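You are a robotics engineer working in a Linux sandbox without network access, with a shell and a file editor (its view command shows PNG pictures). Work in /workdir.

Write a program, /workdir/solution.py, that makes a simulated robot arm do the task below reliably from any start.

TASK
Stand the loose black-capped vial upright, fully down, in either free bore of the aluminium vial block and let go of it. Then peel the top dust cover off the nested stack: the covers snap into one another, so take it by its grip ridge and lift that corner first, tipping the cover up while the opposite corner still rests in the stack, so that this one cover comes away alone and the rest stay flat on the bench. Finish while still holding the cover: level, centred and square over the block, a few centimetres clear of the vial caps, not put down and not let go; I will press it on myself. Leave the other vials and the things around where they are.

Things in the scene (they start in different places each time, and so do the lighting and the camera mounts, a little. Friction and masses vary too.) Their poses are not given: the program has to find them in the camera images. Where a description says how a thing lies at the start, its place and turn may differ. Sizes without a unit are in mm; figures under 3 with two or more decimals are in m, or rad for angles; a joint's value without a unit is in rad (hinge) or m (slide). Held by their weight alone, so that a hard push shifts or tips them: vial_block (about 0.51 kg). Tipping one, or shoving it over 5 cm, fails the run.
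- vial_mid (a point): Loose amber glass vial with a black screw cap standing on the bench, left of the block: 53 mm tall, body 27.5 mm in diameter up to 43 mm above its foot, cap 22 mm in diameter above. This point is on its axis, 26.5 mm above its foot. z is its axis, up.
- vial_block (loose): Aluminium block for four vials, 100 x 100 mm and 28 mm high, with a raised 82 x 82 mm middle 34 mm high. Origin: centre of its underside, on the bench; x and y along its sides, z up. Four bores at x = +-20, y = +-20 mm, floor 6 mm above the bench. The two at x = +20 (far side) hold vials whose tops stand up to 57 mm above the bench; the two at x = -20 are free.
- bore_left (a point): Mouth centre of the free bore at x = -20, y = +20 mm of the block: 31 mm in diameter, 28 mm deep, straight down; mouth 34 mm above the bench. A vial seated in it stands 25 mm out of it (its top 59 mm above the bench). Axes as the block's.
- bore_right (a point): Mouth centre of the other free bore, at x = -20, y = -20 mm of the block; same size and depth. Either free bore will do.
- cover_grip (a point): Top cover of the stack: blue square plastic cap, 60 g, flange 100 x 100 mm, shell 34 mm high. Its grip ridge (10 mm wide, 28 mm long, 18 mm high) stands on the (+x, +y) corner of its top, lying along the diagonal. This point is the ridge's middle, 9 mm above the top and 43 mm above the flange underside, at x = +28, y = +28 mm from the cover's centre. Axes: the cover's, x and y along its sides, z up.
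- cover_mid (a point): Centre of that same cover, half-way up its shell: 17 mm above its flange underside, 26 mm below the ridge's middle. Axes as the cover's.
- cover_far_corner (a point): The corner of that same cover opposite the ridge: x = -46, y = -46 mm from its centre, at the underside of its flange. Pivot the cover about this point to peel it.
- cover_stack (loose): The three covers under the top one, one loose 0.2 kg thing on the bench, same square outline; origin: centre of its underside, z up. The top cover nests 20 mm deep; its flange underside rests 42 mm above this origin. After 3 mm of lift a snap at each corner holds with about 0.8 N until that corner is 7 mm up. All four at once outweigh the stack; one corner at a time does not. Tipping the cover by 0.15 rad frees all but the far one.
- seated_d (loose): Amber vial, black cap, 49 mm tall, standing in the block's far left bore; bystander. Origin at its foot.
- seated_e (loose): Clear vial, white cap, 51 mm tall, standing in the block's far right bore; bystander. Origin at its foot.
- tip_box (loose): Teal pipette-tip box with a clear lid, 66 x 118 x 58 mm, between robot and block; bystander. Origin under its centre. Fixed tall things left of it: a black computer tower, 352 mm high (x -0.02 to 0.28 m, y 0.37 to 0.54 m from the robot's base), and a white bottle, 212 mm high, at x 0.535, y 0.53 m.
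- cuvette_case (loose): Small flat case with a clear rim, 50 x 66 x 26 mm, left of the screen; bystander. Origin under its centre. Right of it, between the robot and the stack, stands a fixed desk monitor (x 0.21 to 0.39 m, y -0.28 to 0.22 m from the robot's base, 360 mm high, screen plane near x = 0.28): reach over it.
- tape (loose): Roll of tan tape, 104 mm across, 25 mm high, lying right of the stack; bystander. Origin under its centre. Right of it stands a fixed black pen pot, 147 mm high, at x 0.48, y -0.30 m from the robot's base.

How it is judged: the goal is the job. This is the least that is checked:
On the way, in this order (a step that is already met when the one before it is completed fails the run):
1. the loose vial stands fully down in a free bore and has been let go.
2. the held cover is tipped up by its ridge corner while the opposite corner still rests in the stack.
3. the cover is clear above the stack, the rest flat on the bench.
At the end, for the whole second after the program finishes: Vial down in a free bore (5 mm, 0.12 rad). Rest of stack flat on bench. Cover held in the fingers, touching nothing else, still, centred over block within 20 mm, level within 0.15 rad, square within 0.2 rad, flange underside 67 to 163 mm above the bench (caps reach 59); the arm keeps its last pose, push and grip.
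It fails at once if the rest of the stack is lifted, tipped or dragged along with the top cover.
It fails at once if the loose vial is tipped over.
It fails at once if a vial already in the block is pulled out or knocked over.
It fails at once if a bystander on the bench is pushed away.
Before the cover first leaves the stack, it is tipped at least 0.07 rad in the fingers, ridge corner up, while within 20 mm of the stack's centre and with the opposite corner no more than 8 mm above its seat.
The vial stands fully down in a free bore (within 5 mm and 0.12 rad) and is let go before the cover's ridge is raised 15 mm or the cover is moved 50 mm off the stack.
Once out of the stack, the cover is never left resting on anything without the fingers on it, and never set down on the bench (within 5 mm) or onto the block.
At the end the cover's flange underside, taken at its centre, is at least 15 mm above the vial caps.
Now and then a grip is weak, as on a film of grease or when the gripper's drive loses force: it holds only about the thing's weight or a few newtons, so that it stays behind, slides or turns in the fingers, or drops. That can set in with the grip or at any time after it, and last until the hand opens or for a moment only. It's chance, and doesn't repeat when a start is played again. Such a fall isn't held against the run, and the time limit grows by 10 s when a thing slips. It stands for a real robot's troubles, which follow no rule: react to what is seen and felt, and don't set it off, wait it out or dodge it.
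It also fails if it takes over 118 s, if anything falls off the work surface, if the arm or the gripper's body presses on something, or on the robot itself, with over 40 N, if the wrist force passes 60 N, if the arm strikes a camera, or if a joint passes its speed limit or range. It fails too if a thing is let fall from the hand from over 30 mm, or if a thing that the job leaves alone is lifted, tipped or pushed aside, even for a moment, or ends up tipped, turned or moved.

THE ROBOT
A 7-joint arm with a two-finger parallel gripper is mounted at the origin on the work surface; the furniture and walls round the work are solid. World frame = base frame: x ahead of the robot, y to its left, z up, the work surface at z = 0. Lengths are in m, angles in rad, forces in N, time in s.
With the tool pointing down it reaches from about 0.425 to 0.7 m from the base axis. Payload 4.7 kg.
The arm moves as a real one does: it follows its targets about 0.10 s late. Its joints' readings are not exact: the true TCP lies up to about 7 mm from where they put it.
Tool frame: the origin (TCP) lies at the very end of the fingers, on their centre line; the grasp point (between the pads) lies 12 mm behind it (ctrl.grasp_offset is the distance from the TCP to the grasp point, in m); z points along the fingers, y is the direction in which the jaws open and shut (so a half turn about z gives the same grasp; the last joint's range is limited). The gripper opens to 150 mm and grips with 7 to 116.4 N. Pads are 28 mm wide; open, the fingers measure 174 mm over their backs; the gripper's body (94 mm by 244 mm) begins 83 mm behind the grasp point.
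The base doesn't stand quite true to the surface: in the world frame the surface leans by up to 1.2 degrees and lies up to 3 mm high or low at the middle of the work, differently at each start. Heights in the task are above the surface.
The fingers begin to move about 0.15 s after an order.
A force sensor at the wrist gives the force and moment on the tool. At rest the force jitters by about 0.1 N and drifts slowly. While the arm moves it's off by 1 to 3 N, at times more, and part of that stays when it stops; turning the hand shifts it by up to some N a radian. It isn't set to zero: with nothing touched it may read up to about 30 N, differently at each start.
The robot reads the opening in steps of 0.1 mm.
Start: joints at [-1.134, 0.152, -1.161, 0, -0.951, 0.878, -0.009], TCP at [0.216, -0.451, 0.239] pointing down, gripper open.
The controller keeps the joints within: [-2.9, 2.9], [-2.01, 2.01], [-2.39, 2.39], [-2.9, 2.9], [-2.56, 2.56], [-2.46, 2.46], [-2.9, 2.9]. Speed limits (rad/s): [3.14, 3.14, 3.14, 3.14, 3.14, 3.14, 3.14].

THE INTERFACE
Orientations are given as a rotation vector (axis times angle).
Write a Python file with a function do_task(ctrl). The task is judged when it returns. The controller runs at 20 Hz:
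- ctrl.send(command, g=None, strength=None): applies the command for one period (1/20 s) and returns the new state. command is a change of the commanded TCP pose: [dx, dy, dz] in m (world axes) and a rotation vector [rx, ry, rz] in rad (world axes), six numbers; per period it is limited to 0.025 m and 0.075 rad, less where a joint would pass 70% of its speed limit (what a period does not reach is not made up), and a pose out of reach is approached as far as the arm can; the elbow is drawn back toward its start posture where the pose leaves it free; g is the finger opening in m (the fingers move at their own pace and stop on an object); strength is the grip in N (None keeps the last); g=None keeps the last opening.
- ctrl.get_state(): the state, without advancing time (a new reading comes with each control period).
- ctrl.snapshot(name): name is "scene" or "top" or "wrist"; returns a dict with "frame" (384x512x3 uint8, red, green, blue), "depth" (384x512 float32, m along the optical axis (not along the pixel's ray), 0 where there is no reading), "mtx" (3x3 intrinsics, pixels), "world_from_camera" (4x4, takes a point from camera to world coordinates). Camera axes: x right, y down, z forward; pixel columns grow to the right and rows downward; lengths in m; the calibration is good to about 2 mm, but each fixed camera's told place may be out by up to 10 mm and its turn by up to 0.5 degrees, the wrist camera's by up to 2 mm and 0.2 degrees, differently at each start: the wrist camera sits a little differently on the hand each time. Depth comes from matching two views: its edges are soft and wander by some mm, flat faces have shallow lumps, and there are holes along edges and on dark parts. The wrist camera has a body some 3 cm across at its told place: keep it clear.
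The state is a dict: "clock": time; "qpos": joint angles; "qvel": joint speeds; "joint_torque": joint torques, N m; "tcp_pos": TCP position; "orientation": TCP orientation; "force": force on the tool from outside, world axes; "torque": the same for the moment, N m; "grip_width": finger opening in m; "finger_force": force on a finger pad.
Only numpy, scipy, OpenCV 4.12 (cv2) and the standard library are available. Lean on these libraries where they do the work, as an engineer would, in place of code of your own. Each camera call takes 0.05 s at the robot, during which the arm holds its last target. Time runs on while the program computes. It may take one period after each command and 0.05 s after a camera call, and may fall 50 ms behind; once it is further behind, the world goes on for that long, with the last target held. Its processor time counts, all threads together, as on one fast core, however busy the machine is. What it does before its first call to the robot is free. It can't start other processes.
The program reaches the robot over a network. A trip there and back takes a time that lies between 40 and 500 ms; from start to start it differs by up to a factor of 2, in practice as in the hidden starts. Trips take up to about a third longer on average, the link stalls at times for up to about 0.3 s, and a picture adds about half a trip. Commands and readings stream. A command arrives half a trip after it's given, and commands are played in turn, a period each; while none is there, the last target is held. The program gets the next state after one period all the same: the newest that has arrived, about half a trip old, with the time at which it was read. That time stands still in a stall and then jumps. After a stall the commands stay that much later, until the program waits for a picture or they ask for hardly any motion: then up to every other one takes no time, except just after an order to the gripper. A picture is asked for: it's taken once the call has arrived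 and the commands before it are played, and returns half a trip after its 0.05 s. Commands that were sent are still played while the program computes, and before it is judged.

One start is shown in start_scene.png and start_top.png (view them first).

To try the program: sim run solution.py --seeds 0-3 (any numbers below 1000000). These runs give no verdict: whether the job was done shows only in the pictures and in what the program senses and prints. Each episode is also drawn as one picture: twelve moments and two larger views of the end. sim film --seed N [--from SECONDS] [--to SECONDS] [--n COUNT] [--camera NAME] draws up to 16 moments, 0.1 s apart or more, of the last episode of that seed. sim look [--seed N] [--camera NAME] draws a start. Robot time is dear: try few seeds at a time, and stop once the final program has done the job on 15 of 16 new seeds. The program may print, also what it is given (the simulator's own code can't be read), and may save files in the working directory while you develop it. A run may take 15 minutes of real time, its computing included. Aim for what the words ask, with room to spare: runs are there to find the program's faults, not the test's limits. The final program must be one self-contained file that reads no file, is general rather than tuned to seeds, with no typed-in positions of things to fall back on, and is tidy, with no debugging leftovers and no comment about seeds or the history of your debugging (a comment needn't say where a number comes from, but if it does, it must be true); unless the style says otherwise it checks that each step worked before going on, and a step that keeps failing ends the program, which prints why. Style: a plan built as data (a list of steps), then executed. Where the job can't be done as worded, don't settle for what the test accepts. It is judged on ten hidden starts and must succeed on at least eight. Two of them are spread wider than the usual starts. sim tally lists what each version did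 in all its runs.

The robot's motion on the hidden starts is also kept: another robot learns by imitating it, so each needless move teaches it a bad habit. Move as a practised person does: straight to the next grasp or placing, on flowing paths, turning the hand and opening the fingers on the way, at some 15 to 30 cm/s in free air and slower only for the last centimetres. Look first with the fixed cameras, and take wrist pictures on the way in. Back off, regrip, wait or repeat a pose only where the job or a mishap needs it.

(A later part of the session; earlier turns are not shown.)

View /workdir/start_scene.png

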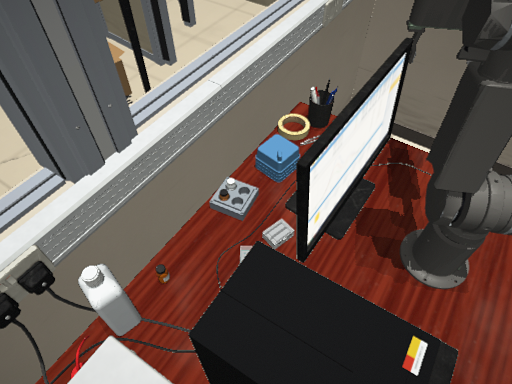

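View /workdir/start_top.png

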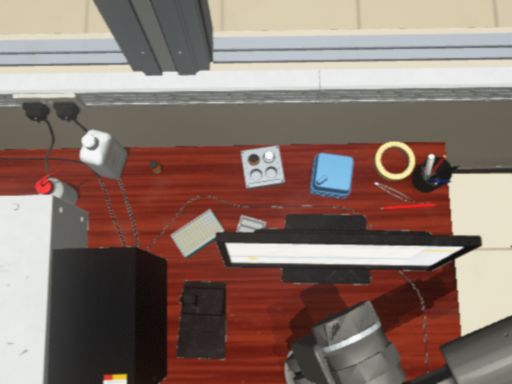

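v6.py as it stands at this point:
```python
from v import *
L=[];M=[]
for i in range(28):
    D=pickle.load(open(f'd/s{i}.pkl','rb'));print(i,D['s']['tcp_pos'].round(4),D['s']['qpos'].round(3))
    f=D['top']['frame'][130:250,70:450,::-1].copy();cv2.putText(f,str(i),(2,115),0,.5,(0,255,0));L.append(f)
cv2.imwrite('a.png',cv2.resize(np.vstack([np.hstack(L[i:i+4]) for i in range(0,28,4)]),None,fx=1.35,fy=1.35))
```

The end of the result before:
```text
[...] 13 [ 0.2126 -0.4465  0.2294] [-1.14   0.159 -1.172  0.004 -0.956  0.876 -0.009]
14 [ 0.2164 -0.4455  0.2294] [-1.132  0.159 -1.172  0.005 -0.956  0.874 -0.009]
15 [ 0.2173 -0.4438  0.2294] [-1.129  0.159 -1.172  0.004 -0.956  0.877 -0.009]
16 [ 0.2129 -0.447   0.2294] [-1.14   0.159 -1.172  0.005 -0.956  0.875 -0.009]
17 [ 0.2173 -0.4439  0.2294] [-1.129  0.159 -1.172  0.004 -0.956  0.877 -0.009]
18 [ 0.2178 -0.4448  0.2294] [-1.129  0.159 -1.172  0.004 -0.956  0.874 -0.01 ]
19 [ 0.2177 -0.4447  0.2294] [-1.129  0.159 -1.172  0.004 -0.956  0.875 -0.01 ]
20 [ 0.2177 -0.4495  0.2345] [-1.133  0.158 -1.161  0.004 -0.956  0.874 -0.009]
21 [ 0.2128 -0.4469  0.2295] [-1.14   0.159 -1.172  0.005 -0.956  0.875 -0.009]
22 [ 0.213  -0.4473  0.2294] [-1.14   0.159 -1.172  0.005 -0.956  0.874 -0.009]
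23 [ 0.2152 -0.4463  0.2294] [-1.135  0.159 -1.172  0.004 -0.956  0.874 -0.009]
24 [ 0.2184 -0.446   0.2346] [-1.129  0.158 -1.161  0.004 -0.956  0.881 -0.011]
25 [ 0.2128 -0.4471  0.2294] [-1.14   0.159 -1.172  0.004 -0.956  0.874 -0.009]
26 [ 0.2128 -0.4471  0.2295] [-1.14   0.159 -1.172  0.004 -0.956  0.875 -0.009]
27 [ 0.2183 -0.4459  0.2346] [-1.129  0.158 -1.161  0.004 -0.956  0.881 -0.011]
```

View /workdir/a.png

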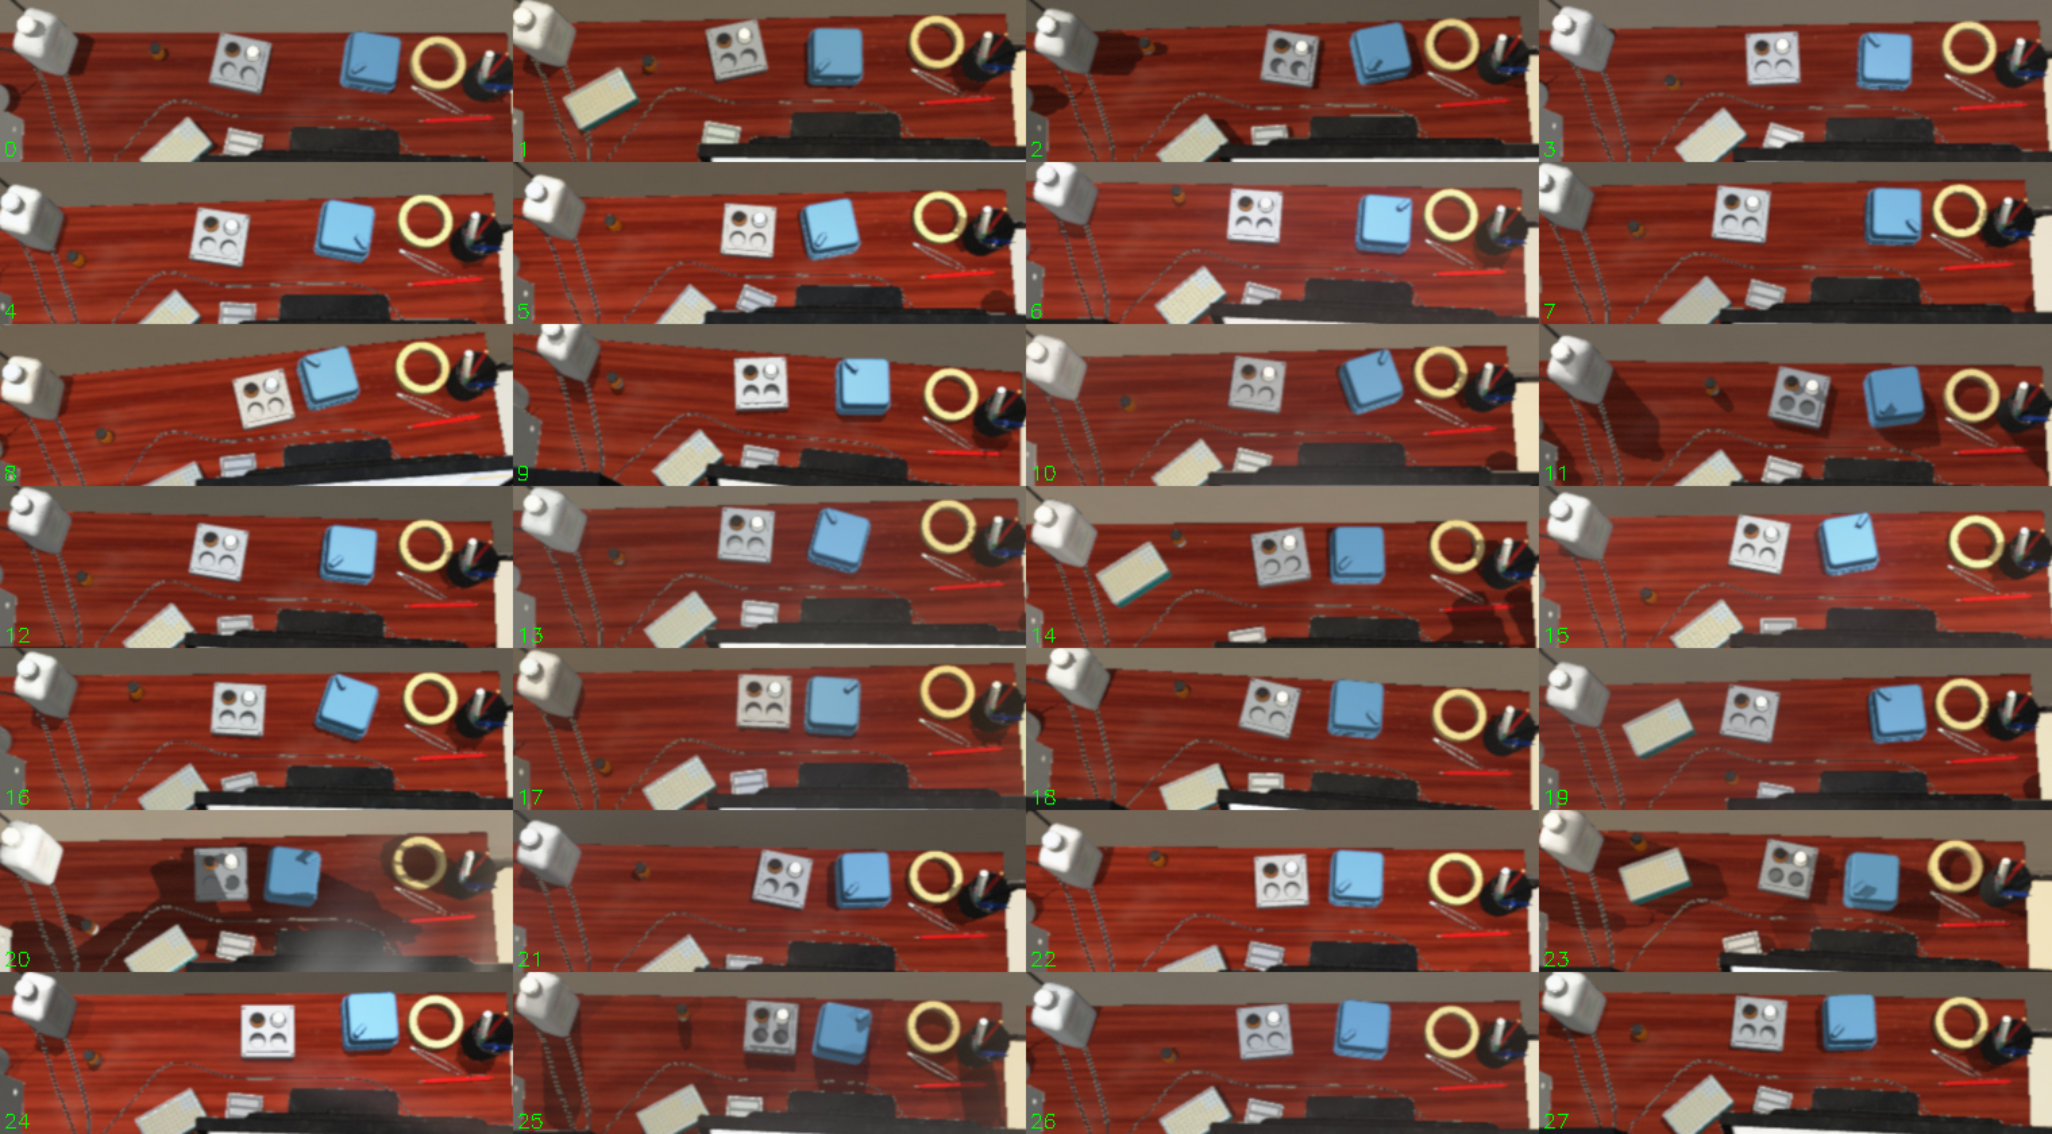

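```bash
cd /workdir; cat > p1.py <<'E'
"""Stand the loose vial in the block, then peel the top dust cover and hold it over the block.

The fixed cameras give a rough layout; a wrist picture on the way in to each grasp or placing gives
the exact pose.  The work lies in a lane between the monitor and the wall trunking that is hardly
wider than the hand, so the hand's turn and tilt and every path are chosen against a box model.
The job itself is the list PLAN at the end of the file.
"""
from collections import Counter, namedtuple
from itertools import product

import cv2
import numpy as np
from scipy import ndimage
from scipy.optimize import least_squares
from scipy.spatial.transform import Rotation, Slerp

# ---------------------------------------------------------------- the things (m)
VIAL_R, VIAL_SHOULDER, VIAL_H, CAP_R = 0.01375, 0.043, 0.053, 0.011
BLOCK_HALF, BLOCK_RIM, BLOCK_TOP, BORE_FLOOR, CAP_TOPS = 0.050, 0.028, 0.034, 0.006, 0.059
FREE_BORE = np.array([-0.020, 0.020, 0.0])
COVER_HALF, COVER_H, COVER_SEAT, COVER_NEST = 0.050, 0.034, 0.042, 0.020
RIDGE, RIDGE_W, RIDGE_H = np.array([0.028, 0.028, COVER_H]), 0.010, 0.018
FAR_CORNER = np.array([-0.046, -0.046, 0.0])
LANE = np.array([[0.34, -0.24], [0.60, 0.50]])      # the part of the bench that is searched


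class StepFailed(Exception):
    """A step did not work; `resume` names the step to go on from (None: no way to mend it)."""

    def __init__(self, why, resume=None):
        super().__init__(why)
        self.resume = resume


# ---------------------------------------------------------------- poses, as 4x4 matrices
def pose(p=(0, 0, 0), turn=(0, 0, 0)):
    T = np.eye(4)
    T[:3, :3] = cv2.Rodrigues(np.array(turn, float))[0]
    T[:3, 3] = p
    return T


def flat(x=0.0, y=0.0, z=0.0, yaw=0.0):
    return pose((x, y, z), (0, 0, yaw))


def shifted(T, by):
    return pose(by) @ T


def apply(T, points):
    return np.asarray(points) @ T[:3, :3].T + T[:3, 3]


inv = np.linalg.inv


def yaw_of(T):
    return np.arctan2(T[1, 0], T[0, 0])


def angle_between(a, b):
    return np.arccos(np.clip(a @ b, -1, 1))


def turn_between(A, B):
    return Rotation.from_matrix(B[:3, :3] @ A[:3, :3].T).as_rotvec()


def frame_on(point, normal):
    """The frame at `point` that is the world's, tipped so that z is `normal`."""
    axis = np.cross([0, 0, 1], normal)
    return pose(point, axis / np.sinc(angle_between(normal, np.array([0, 0, 1.0])) / np.pi))


def ring(radius, z, n=24):
    a = np.arange(n) * 2 * np.pi / n
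    return np.c_[radius * np.cos(a), radius * np.sin(a), np.full(n, z)]


def square(half, z, corner=0.0):
    """Outline of a square with corners rounded to the given radius."""
    arc = ring(corner, z, 16) @ flat(yaw=np.pi / 16)[:3, :3].T
    quarter = np.sign(ring(1, 0, 16) @ flat(yaw=np.pi / 16)[:3, :3].T)
    return np.unique(arc + quarter * (half - corner), axis=0)


# ---------------------------------------------------------------- pictures
class Picture:
    def __init__(self, shot, correction=np.eye(4)):
        self.K, self.T = shot["mtx"], shot["world_from_camera"] @ correction
        self.rgb, self.depth = shot["frame"].astype(np.float32), shot["depth"]
        v, u = np.indices(self.depth.shape, dtype=np.float32)
        rays = np.dstack([(u - self.K[0, 2]) / self.K[0, 0], (v - self.K[1, 2]) / self.K[1, 1], np.ones_like(u)])
        self.rays = rays @ self.T[:3, :3].T
        self.points = self.rays * self.depth[..., None] + self.T[:3, 3]
        self.valid = self.depth > 0
        r, g, b = cv2.split(self.rgb)
        self.warmth = r - b
        self.red = (r > 1.35 * g + 4) & (r > 1.35 * b)
        self.blue = (b > 1.2 * r + 5) & (g > 1.1 * r)

    def pixels(self, points):
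        c = apply(inv(self.T), points) @ self.K.T
        return c[..., :2] / c[..., 2:]

    def on_plane(self, mask, frame, z):
        """Where the masked pixels' rays meet the plane at height z in `frame`, as x, y in that frame."""
        eye, rays = apply(inv(frame), self.T[:3, 3]), self.rays[mask] @ frame[:3, :3]
        return (eye + rays * ((z - eye[2]) / rays[:, 2:]))[:, :2]

    def local(self, frame):
        return apply(inv(frame), self.points)

    def bench(self):
        """The bench top as a frame with its origin under the robot's base."""
        p = self.points
        mask = self.valid & self.red & (abs(p[..., 2]) < 0.04) & (p[..., 0] > 0.30) & (p[..., 0] < 0.55)
        if mask.sum() < 1500:
            raise StepFailed("too little of the bench is in the picture")
        centre, normal = fit_plane(p[mask][::5])
        return frame_on([0, 0, centre @ normal / normal[2]], normal)


def sample(image, uv):
    return ndimage.map_coordinates(image, [uv[..., 1], uv[..., 0]], order=1, mode="nearest")


def fit_plane(points):
    """Centre and upward normal of the plane that most of the points lie in."""
    keep = np.ones(len(points), bool)
    for _ in range(6):
        centre = points[keep].mean(0)
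        normal = np.linalg.eigh(np.cov(points[keep].T))[1][:, 0]
        off = (points - centre) @ normal
        off = abs(off - np.median(off))
        keep = off <= 2.5 * np.median(off)
    return centre, normal * np.sign(normal[2])


def blobs(mask, opening=1, least=1):
    """The connected parts of a mask, largest first."""
    mask = cv2.morphologyEx(mask.astype(np.uint8), cv2.MORPH_OPEN, np.ones((opening, opening), np.uint8))
    _, labels, stats, _ = cv2.connectedComponentsWithStats(mask, connectivity=4)
    area = stats[1:, cv2.CC_STAT_AREA]
    return [labels == i + 1 for i in np.argsort(-area) if area[i] >= least]


def fit_rectangle(xy, z=0.0):
    """Frame (turned by at most 45 degrees) and side lengths of the least rectangle round the points."""
    (x, y), size, degrees = cv2.minAreaRect(xy.astype(np.float32))
    quarters = round(degrees / 90)
    return flat(x, y, z, np.radians(degrees - 90 * quarters)), np.roll(size, quarters)


# ---------------------------------------------------------------- the fixed cameras: rough layout
def lane_heights(pic, bench):
    """Height of each pixel above the bench, holes filled, and the pixels that lie in the lane."""
    local = pic.local(bench)
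    nearest = ndimage.distance_transform_edt(~pic.valid, return_distances=False, return_indices=True)
    local = local[tuple(nearest)]
    inside = np.all((local[..., :2] > LANE[0]) & (local[..., :2] < LANE[1]), axis=-1)
    return cv2.medianBlur(local[..., 2].astype(np.float32), 3), inside


def rough_block(top, bench, height, lane):
    grey = lane & ~top.red & ~top.blue & (height > 0.008) & (height < 0.046)
    found = [fit_rectangle(top.on_plane(m, bench, BLOCK_RIM))
             for m in blobs(ndimage.binary_fill_holes(cv2.morphologyEx(grey.astype(np.uint8), cv2.MORPH_CLOSE, np.ones((3, 3)))), 9, 600)]
    misfit = [abs(size - 2 * BLOCK_HALF).max() for _, size in found]
    if not found or min(misfit) > 0.025:
        raise StepFailed("the vial block is not seen", "survey")
    return bench @ found[np.argmin(misfit)][0]


def rough_vial(top, bench, height, lane, block):
    """The foot of the small, dark-topped thing that stands alone on the bench."""
    ground = cv2.morphologyEx(height, cv2.MORPH_OPEN, cv2.getStructuringElement(cv2.MORPH_ELLIPSE, (19, 19)))
    bump = cv2.GaussianBlur(height - np.maximum(ground, 0), (0, 0), 1.5)
    cap_like = cv2.GaussianBlur((~top.red & (top.rgb.max(-1) < 120)).astype(np.float32), (0, 0), 2.0)
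    score = bump * cap_like * (lane & (ground < 0.015) & (height < 0.07))
    beside_block = abs(top.on_plane(lane, block, VIAL_H)).max(1) > BLOCK_HALF + 0.005
    score[lane] *= beside_block
    if score.max() < 0.002:
        raise StepFailed("the loose vial is not seen", "survey")
    return bench @ flat(*top.on_plane(score == score.max(), bench, VIAL_H)[0])


def rough_cover(pic, bench, height, lane):
    """The top face of the stack, as the cover's frame but for a number of quarter turns."""
    faces = blobs(lane & pic.blue & (height > COVER_SEAT + COVER_H - 0.014), 5, 400)
    if not faces:
        raise StepFailed("the cover stack is not seen", "survey")
    return bench @ fit_rectangle(pic.on_plane(faces[0], bench, COVER_SEAT + COVER_H), COVER_SEAT)[0]


def ridge_evidence(pic, cover):
    """For each quarter turn of the cover, how much its ridge's place stands out in height and shading."""
    along, across = np.meshgrid(np.linspace(-0.012, 0.008, 9), np.linspace(-0.007, 0.007, 7))
    patch = apply(flat(*RIDGE, np.pi / 4), np.c_[along.ravel(), across.ravel(), np.full(along.size, 0.008)])
    shade = np.log(pic.rgb[..., 2] + 1)
    height = np.where(pic.valid, pic.local(cover)[..., 2], COVER_H)
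    uv = [pic.pixels(apply(cover @ flat(yaw=k * np.pi / 2), patch)) for k in range(4)]
    return np.array([[sample(height, p).mean() / 0.003, sample(shade, p).std() / 0.06] for p in uv])
E
cat > t1.py <<'E'
from p1 import *
import pickle,time
L=[]
for i in range(28):
    D=pickle.load(open(f'd/s{i}.pkl','rb'));t=time.time()
    top=Picture(D['top']);sc=Picture(D['scene']);b=top.bench();h,lane=lane_heights(top,b)
    B=rough_block(top,b,h,lane);V=rough_vial(top,b,h,lane,B);C=rough_cover(top,b,h,lane)
    e=ridge_evidence(top,C);e-=np.median(e,0);t=time.time()-t
    b2=sc.bench();C2=rough_cover(sc,b2,*lane_heights(sc,b2));e2=ridge_evidence(sc,C2);e2-=np.median(e2,0)
    k=(e.sum(1)).argmax()
    print(i,f'{t:.2f}','V',V[:2,3].round(3),'B',B[:2,3].round(3),round(np.degrees(yaw_of(B))),'C',C[:2,3].round(3),C2[:2,3].round(3),round(np.degrees(yaw_of(C))),round(np.degrees(yaw_of(C2))),k,e.T.round(1).tolist(),e2.T.round(1).tolist())
    f=cv2.resize(D['top']['frame'][...,::-1],None,fx=2,fy=2)
    for T,P in((B,square(.05,.028)),(V,ring(.011,.053,8)),(C,square(.045,.034)),(C@flat(yaw=k*np.pi/2),[RIDGE])):
        for u in top.pixels(apply(T,P)): cv2.circle(f,(int(u[0]*2+.5),int(u[1]*2+.5)),2,(0,255,0),-1)
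    L.append(f[260:480,200:800])
cv2.imwrite('a.png',np.vstack([np.hstack(L[i:i+4]) for i in range(0,28,4)]))
E
python3 t1.py
```

View /workdir/a.png

```text
0 0.31 V [0.542 0.33 ] B [0.517 0.169] -11 C [ 0.517 -0.079] [ 0.502 -0.074] -4 -7 1 [[-1.4, 1.8, -0.3, 0.3], [0.2, 1.9, -0.3, -0.2]] [[0.1, 2.6, -0.1, -1.4], [0.1, 2.5, -0.1, -0.1]]
1 0.27 V [0.484 0.358] B [0.506 0.189] 11 C [0.487 0.002] [0.492 0.   ] -1 1 1 [[-0.2, 2.0, -1.3, 0.2], [0.2, 2.1, -0.2, -0.2]] [[-0.6, 2.1, 0.2, -0.2], [0.1, 3.8, -0.1, -0.1]]
2 0.19 V [0.548 0.392] B [0.513 0.11 ] -10 C [ 0.511 -0.068] [ 0.499 -0.051] 2 8 1 [[-0.5, 1.2, 0.5, -1.6], [-0.9, 1.3, 0.5, -0.5]] [[-0.6, 2.5, 0.5, -0.5], [0.1, 3.0, -0.1, -0.1]]
3 0.20 V [0.461 0.362] B [0.503 0.167] -1 C [ 0.493 -0.051] [ 0.497 -0.034] -1 -7 0 [[2.2, -0.6, -1.1, 0.6], [2.9, 0.1, -0.1, -0.1]] [[3.4, 0.3, -0.3, -0.9], [4.0, 0.0, -0.1, -0.0]]
4 0.25 V [0.463 0.463] B [0.495 0.186] -11 C [ 0.496 -0.051] [ 0.494 -0.048] -6 -17 2 [[-1.5, -0.3, 0.3, 0.5], [0.1, -0.1, 2.8, -0.3]] [[-0.8, 0.8, 1.5, -0.8], [-1.6, -1.5, 2.9, 1.5]]
5 0.15 V [0.521 0.429] B [0.498 0.163] -1 C [0.492 0.007] [0.5   0.013] 9 12 1 [[-1.3, 2.3, 0.1, -0.1], [0.5, 2.2, -0.5, -0.5]] [[0.5, 2.2, -0.5, -0.5], [0.1, 6.1, -0.1, -0.1]]
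6 0.16 V [0.548 0.325] B [0.508 0.171] -3 C [ 0.495 -0.078] [ 0.503 -0.065] -1 -7 3 [[0.9, -1.7, -0.9, 2.7], [-0.0, 0.0, -0.6, 2.2]] [[-0.7, -0.6, 0.7, 0.6], [-0.1, 0.1, -0.1, 3.8]]
7 0.17 V [0.487 0.403] B [0.512 0.206] -5 C [ 0.498 -0.084] [ 0.488 -0.073] -2 -3 2 [[-0.4, 0.4, 0.5, -0.4], [-0.4, 0.4, 3.5, -0.4]] [[0.2, -0.8, 0.9, -0.2], [0.1, -0.1, 5.0, -0.2]]
8 0.23 V [0.443 0.409] B [0.484 0.095] 7 C [ 0.505 -0.034] [ 0.516 -0.02 ] 0 12 0 [[3.1, 0.3, -0.3, -0.7], [2.1, -1.1, 0.9, -0.9]] [[2.4, 0.4, -0.4, -1.0], [4.0, -0.3, -0.3, 0.3]]
9 0.16 V [0.503 0.453] B [0.519 0.164] 5 C [ 0.52 -0.03] [ 0.51  -0.026] 5 1 0 [[0.3, -0.3, -1.5, 0.5], [3.0, 0.3, -0.3, -2.2]] [[1.7, -0.9, 0.9, -0.9], [2.0, -0.1, -0.1, 0.1]]
10 0.21 V [0.47  0.408] B [0.505 0.154] -7 C [ 0.504 -0.069] [ 0.501 -0.062] 0 18 0 [[0.1, 1.6, -0.1, -1.7], [1.0, -0.7, -1.1, 0.7]] [[-0.1, -1.0, 0.1, 1.5], [-0.0, 0.0, -0.0, 2.7]]
11 0.20 V [ 0.331 -0.007] B [0.491 0.121] -12 C [ 0.489 -0.053] [ 0.497 -0.056] 9 7 1 [[-0.8, 2.0, 0.8, -1.2], [0.3, 2.9, -0.3, -0.4]] [[0.1, 3.1, -0.3, -0.1], [-0.1, 3.2, 0.1, -0.1]]
12 0.16 V [0.438 0.458] B [0.498 0.198] -9 C [ 0.492 -0.057] [ 0.497 -0.061] 0 -2 1 [[0.2, 0.5, -0.2, -2.3], [-0.2, 2.3, 0.2, -0.3]] [[0.5, 3.0, -0.5, -1.2], [0.0, 5.3, -0.0, -0.0]]
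13 0.16 V [0.483 0.428] B [0.518 0.18 ] -5 C [0.502 0.004] [0.491 0.008] -18 -15 0 [[2.3, -2.4, -0.1, 0.1], [2.7, 0.0, -0.0, -0.1]] [[1.7, 0.2, -0.2, -1.5], [4.7, -0.3, -0.2, 0.2]]
14 0.12 V [0.537 0.341] B [0.502 0.14 ] 10 C [ 0.498 -0.005] [ 0.502 -0.001] 0 4 1 [[-0.2, 2.6, 0.2, -1.1], [-0.1, 1.6, 0.1, -0.2]] [[0.1, 3.4, -0.1, -0.9], [0.0, 4.4, -0.0, -0.1]]
15 0.13 V [0.413 0.415] B [0.509 0.205] -10 C [0.505 0.035] [0.495 0.037] 8 8 3 [[0.2, -1.0, -0.2, 1.8], [-0.1, 0.0, -0.0, 2.6]] [[-0.4, 0.4, -1.1, 1.1], [-0.1, -0.1, 0.1, 5.4]]
16 0.12 V [0.535 0.365] B [0.496 0.159] 0 C [ 0.495 -0.051] [ 0.504 -0.032] -21 -18 0 [[0.5, 0.0, -0.0, -0.5], [3.6, -0.1, 0.1, -0.3]] [[1.9, 0.3, -0.4, -0.3], [5.0, -0.1, -0.1, 0.1]]
17 0.17 V [0.381 0.45 ] B [0.498 0.142] -1 C [0.484 0.014] [0.497 0.02 ] -4 -5 3 [[-0.7, 0.7, -0.7, 2.1], [0.0, -0.0, -0.2, 3.2]] [[0.2, -0.2, -1.9, 1.4], [-0.1, 0.1, -0.1, 3.4]]
18 0.14 V [0.536 0.35 ] B [0.512 0.171] -10 C [0.515 0.006] [ 0.51  -0.002] 2 4 2 [[-0.9, -1.0, 2.5, 0.9], [0.2, -0.2, 1.6, -0.6]] [[0.5, -0.5, 2.6, -1.2], [-0.2, 0.0, 2.2, -0.0]]
19 0.14 V [0.386 0.255] B [0.512 0.22 ] -11 C [ 0.501 -0.064] [ 0.488 -0.063] 0 5 0 [[1.2, -2.0, -0.7, 0.7], [2.1, 0.7, -0.7, -1.4]] [[0.1, 1.7, -0.1, -0.9], [4.9, 0.1, -0.1, -0.1]]
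20 0.10 V [0.396 0.421] B [0.497 0.168] -1 C [0.483 0.034] [0.486 0.045] -2 -14 3 [[-0.2, 0.2, -0.9, 0.7], [-0.3, -0.4, 0.3, 2.1]] [[-1.3, 0.5, -0.5, 2.2], [-1.0, -0.2, 0.2, 3.1]]
21 0.13 V [0.53  0.372] B [0.518 0.096] -10 C [ 0.517 -0.057] [ 0.508 -0.059] 2 14 1 [[-2.9, 1.7, -0.4, 0.4], [0.3, 2.8, -0.3, -0.3]] [[-0.5, 2.1, 0.2, -0.2], [1.6, 4.5, -1.9, -1.6]]
22 0.10 V [0.545 0.374] B [0.502 0.128] 1 C [ 0.508 -0.016] [ 0.496 -0.007] -4 -1 1 [[0.3, 2.5, -0.3, -1.3], [0.1, 2.1, -0.1, -0.1]] [[0.4, 3.1, -0.4, -0.9], [-0.2, 4.5, 0.1, -0.1]]
23 0.10 V [0.553 0.408] B [0.506 0.113] -10 C [ 0.481 -0.043] [ 0.473 -0.032] -4 -7 1 [[0.1, 1.2, -0.1, -0.4], [0.1, 1.6, -0.1, -0.1]] [[0.0, 1.7, -1.7, -0.0], [-0.0, 1.4, 0.0, -0.0]]
24 0.16 V [0.438 0.464] B [0.491 0.129] 0 C [ 0.505 -0.067] [ 0.514 -0.067] 5 5 1 [[0.0, 0.9, -0.0, -2.4], [0.0, 2.8, -0.0, -0.1]] [[-0.1, 1.7, -1.8, 0.1], [-0.0, 6.0, -0.0, 0.0]]
25 0.10 V [0.527 0.282] B [0.502 0.105] -3 C [ 0.494 -0.026] [ 0.483 -0.023] -13 -13 3 [[0.7, -1.1, -0.7, 2.9], [-0.5, 0.2, -0.2, 2.3]] [[0.2, -0.2, -0.6, 0.2], [-0.4, -0.4, 0.4, 2.5]]
26 0.19 V [0.457 0.344] B [0.501 0.157] 0 C [ 0.497 -0.029] [ 0.507 -0.011] -10 -9 1 [[-0.8, 2.2, -0.9, 0.8], [-0.7, 1.4, 0.7, -0.8]] [[-0.5, 2.0, 0.5, -0.9], [-0.3, 4.0, 0.3, -0.4]]
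27 0.16 V [0.49  0.411] B [0.512 0.179] -3 C [0.517 0.004] [0.517 0.021] 2 1 1 [[-0.1, 2.8, 0.1, -1.0], [-0.0, 2.4, 0.0, -0.3]] [[0.2, 2.4, -0.7, -0.2], [0.0, 5.5, -0.0, -0.0]]
```

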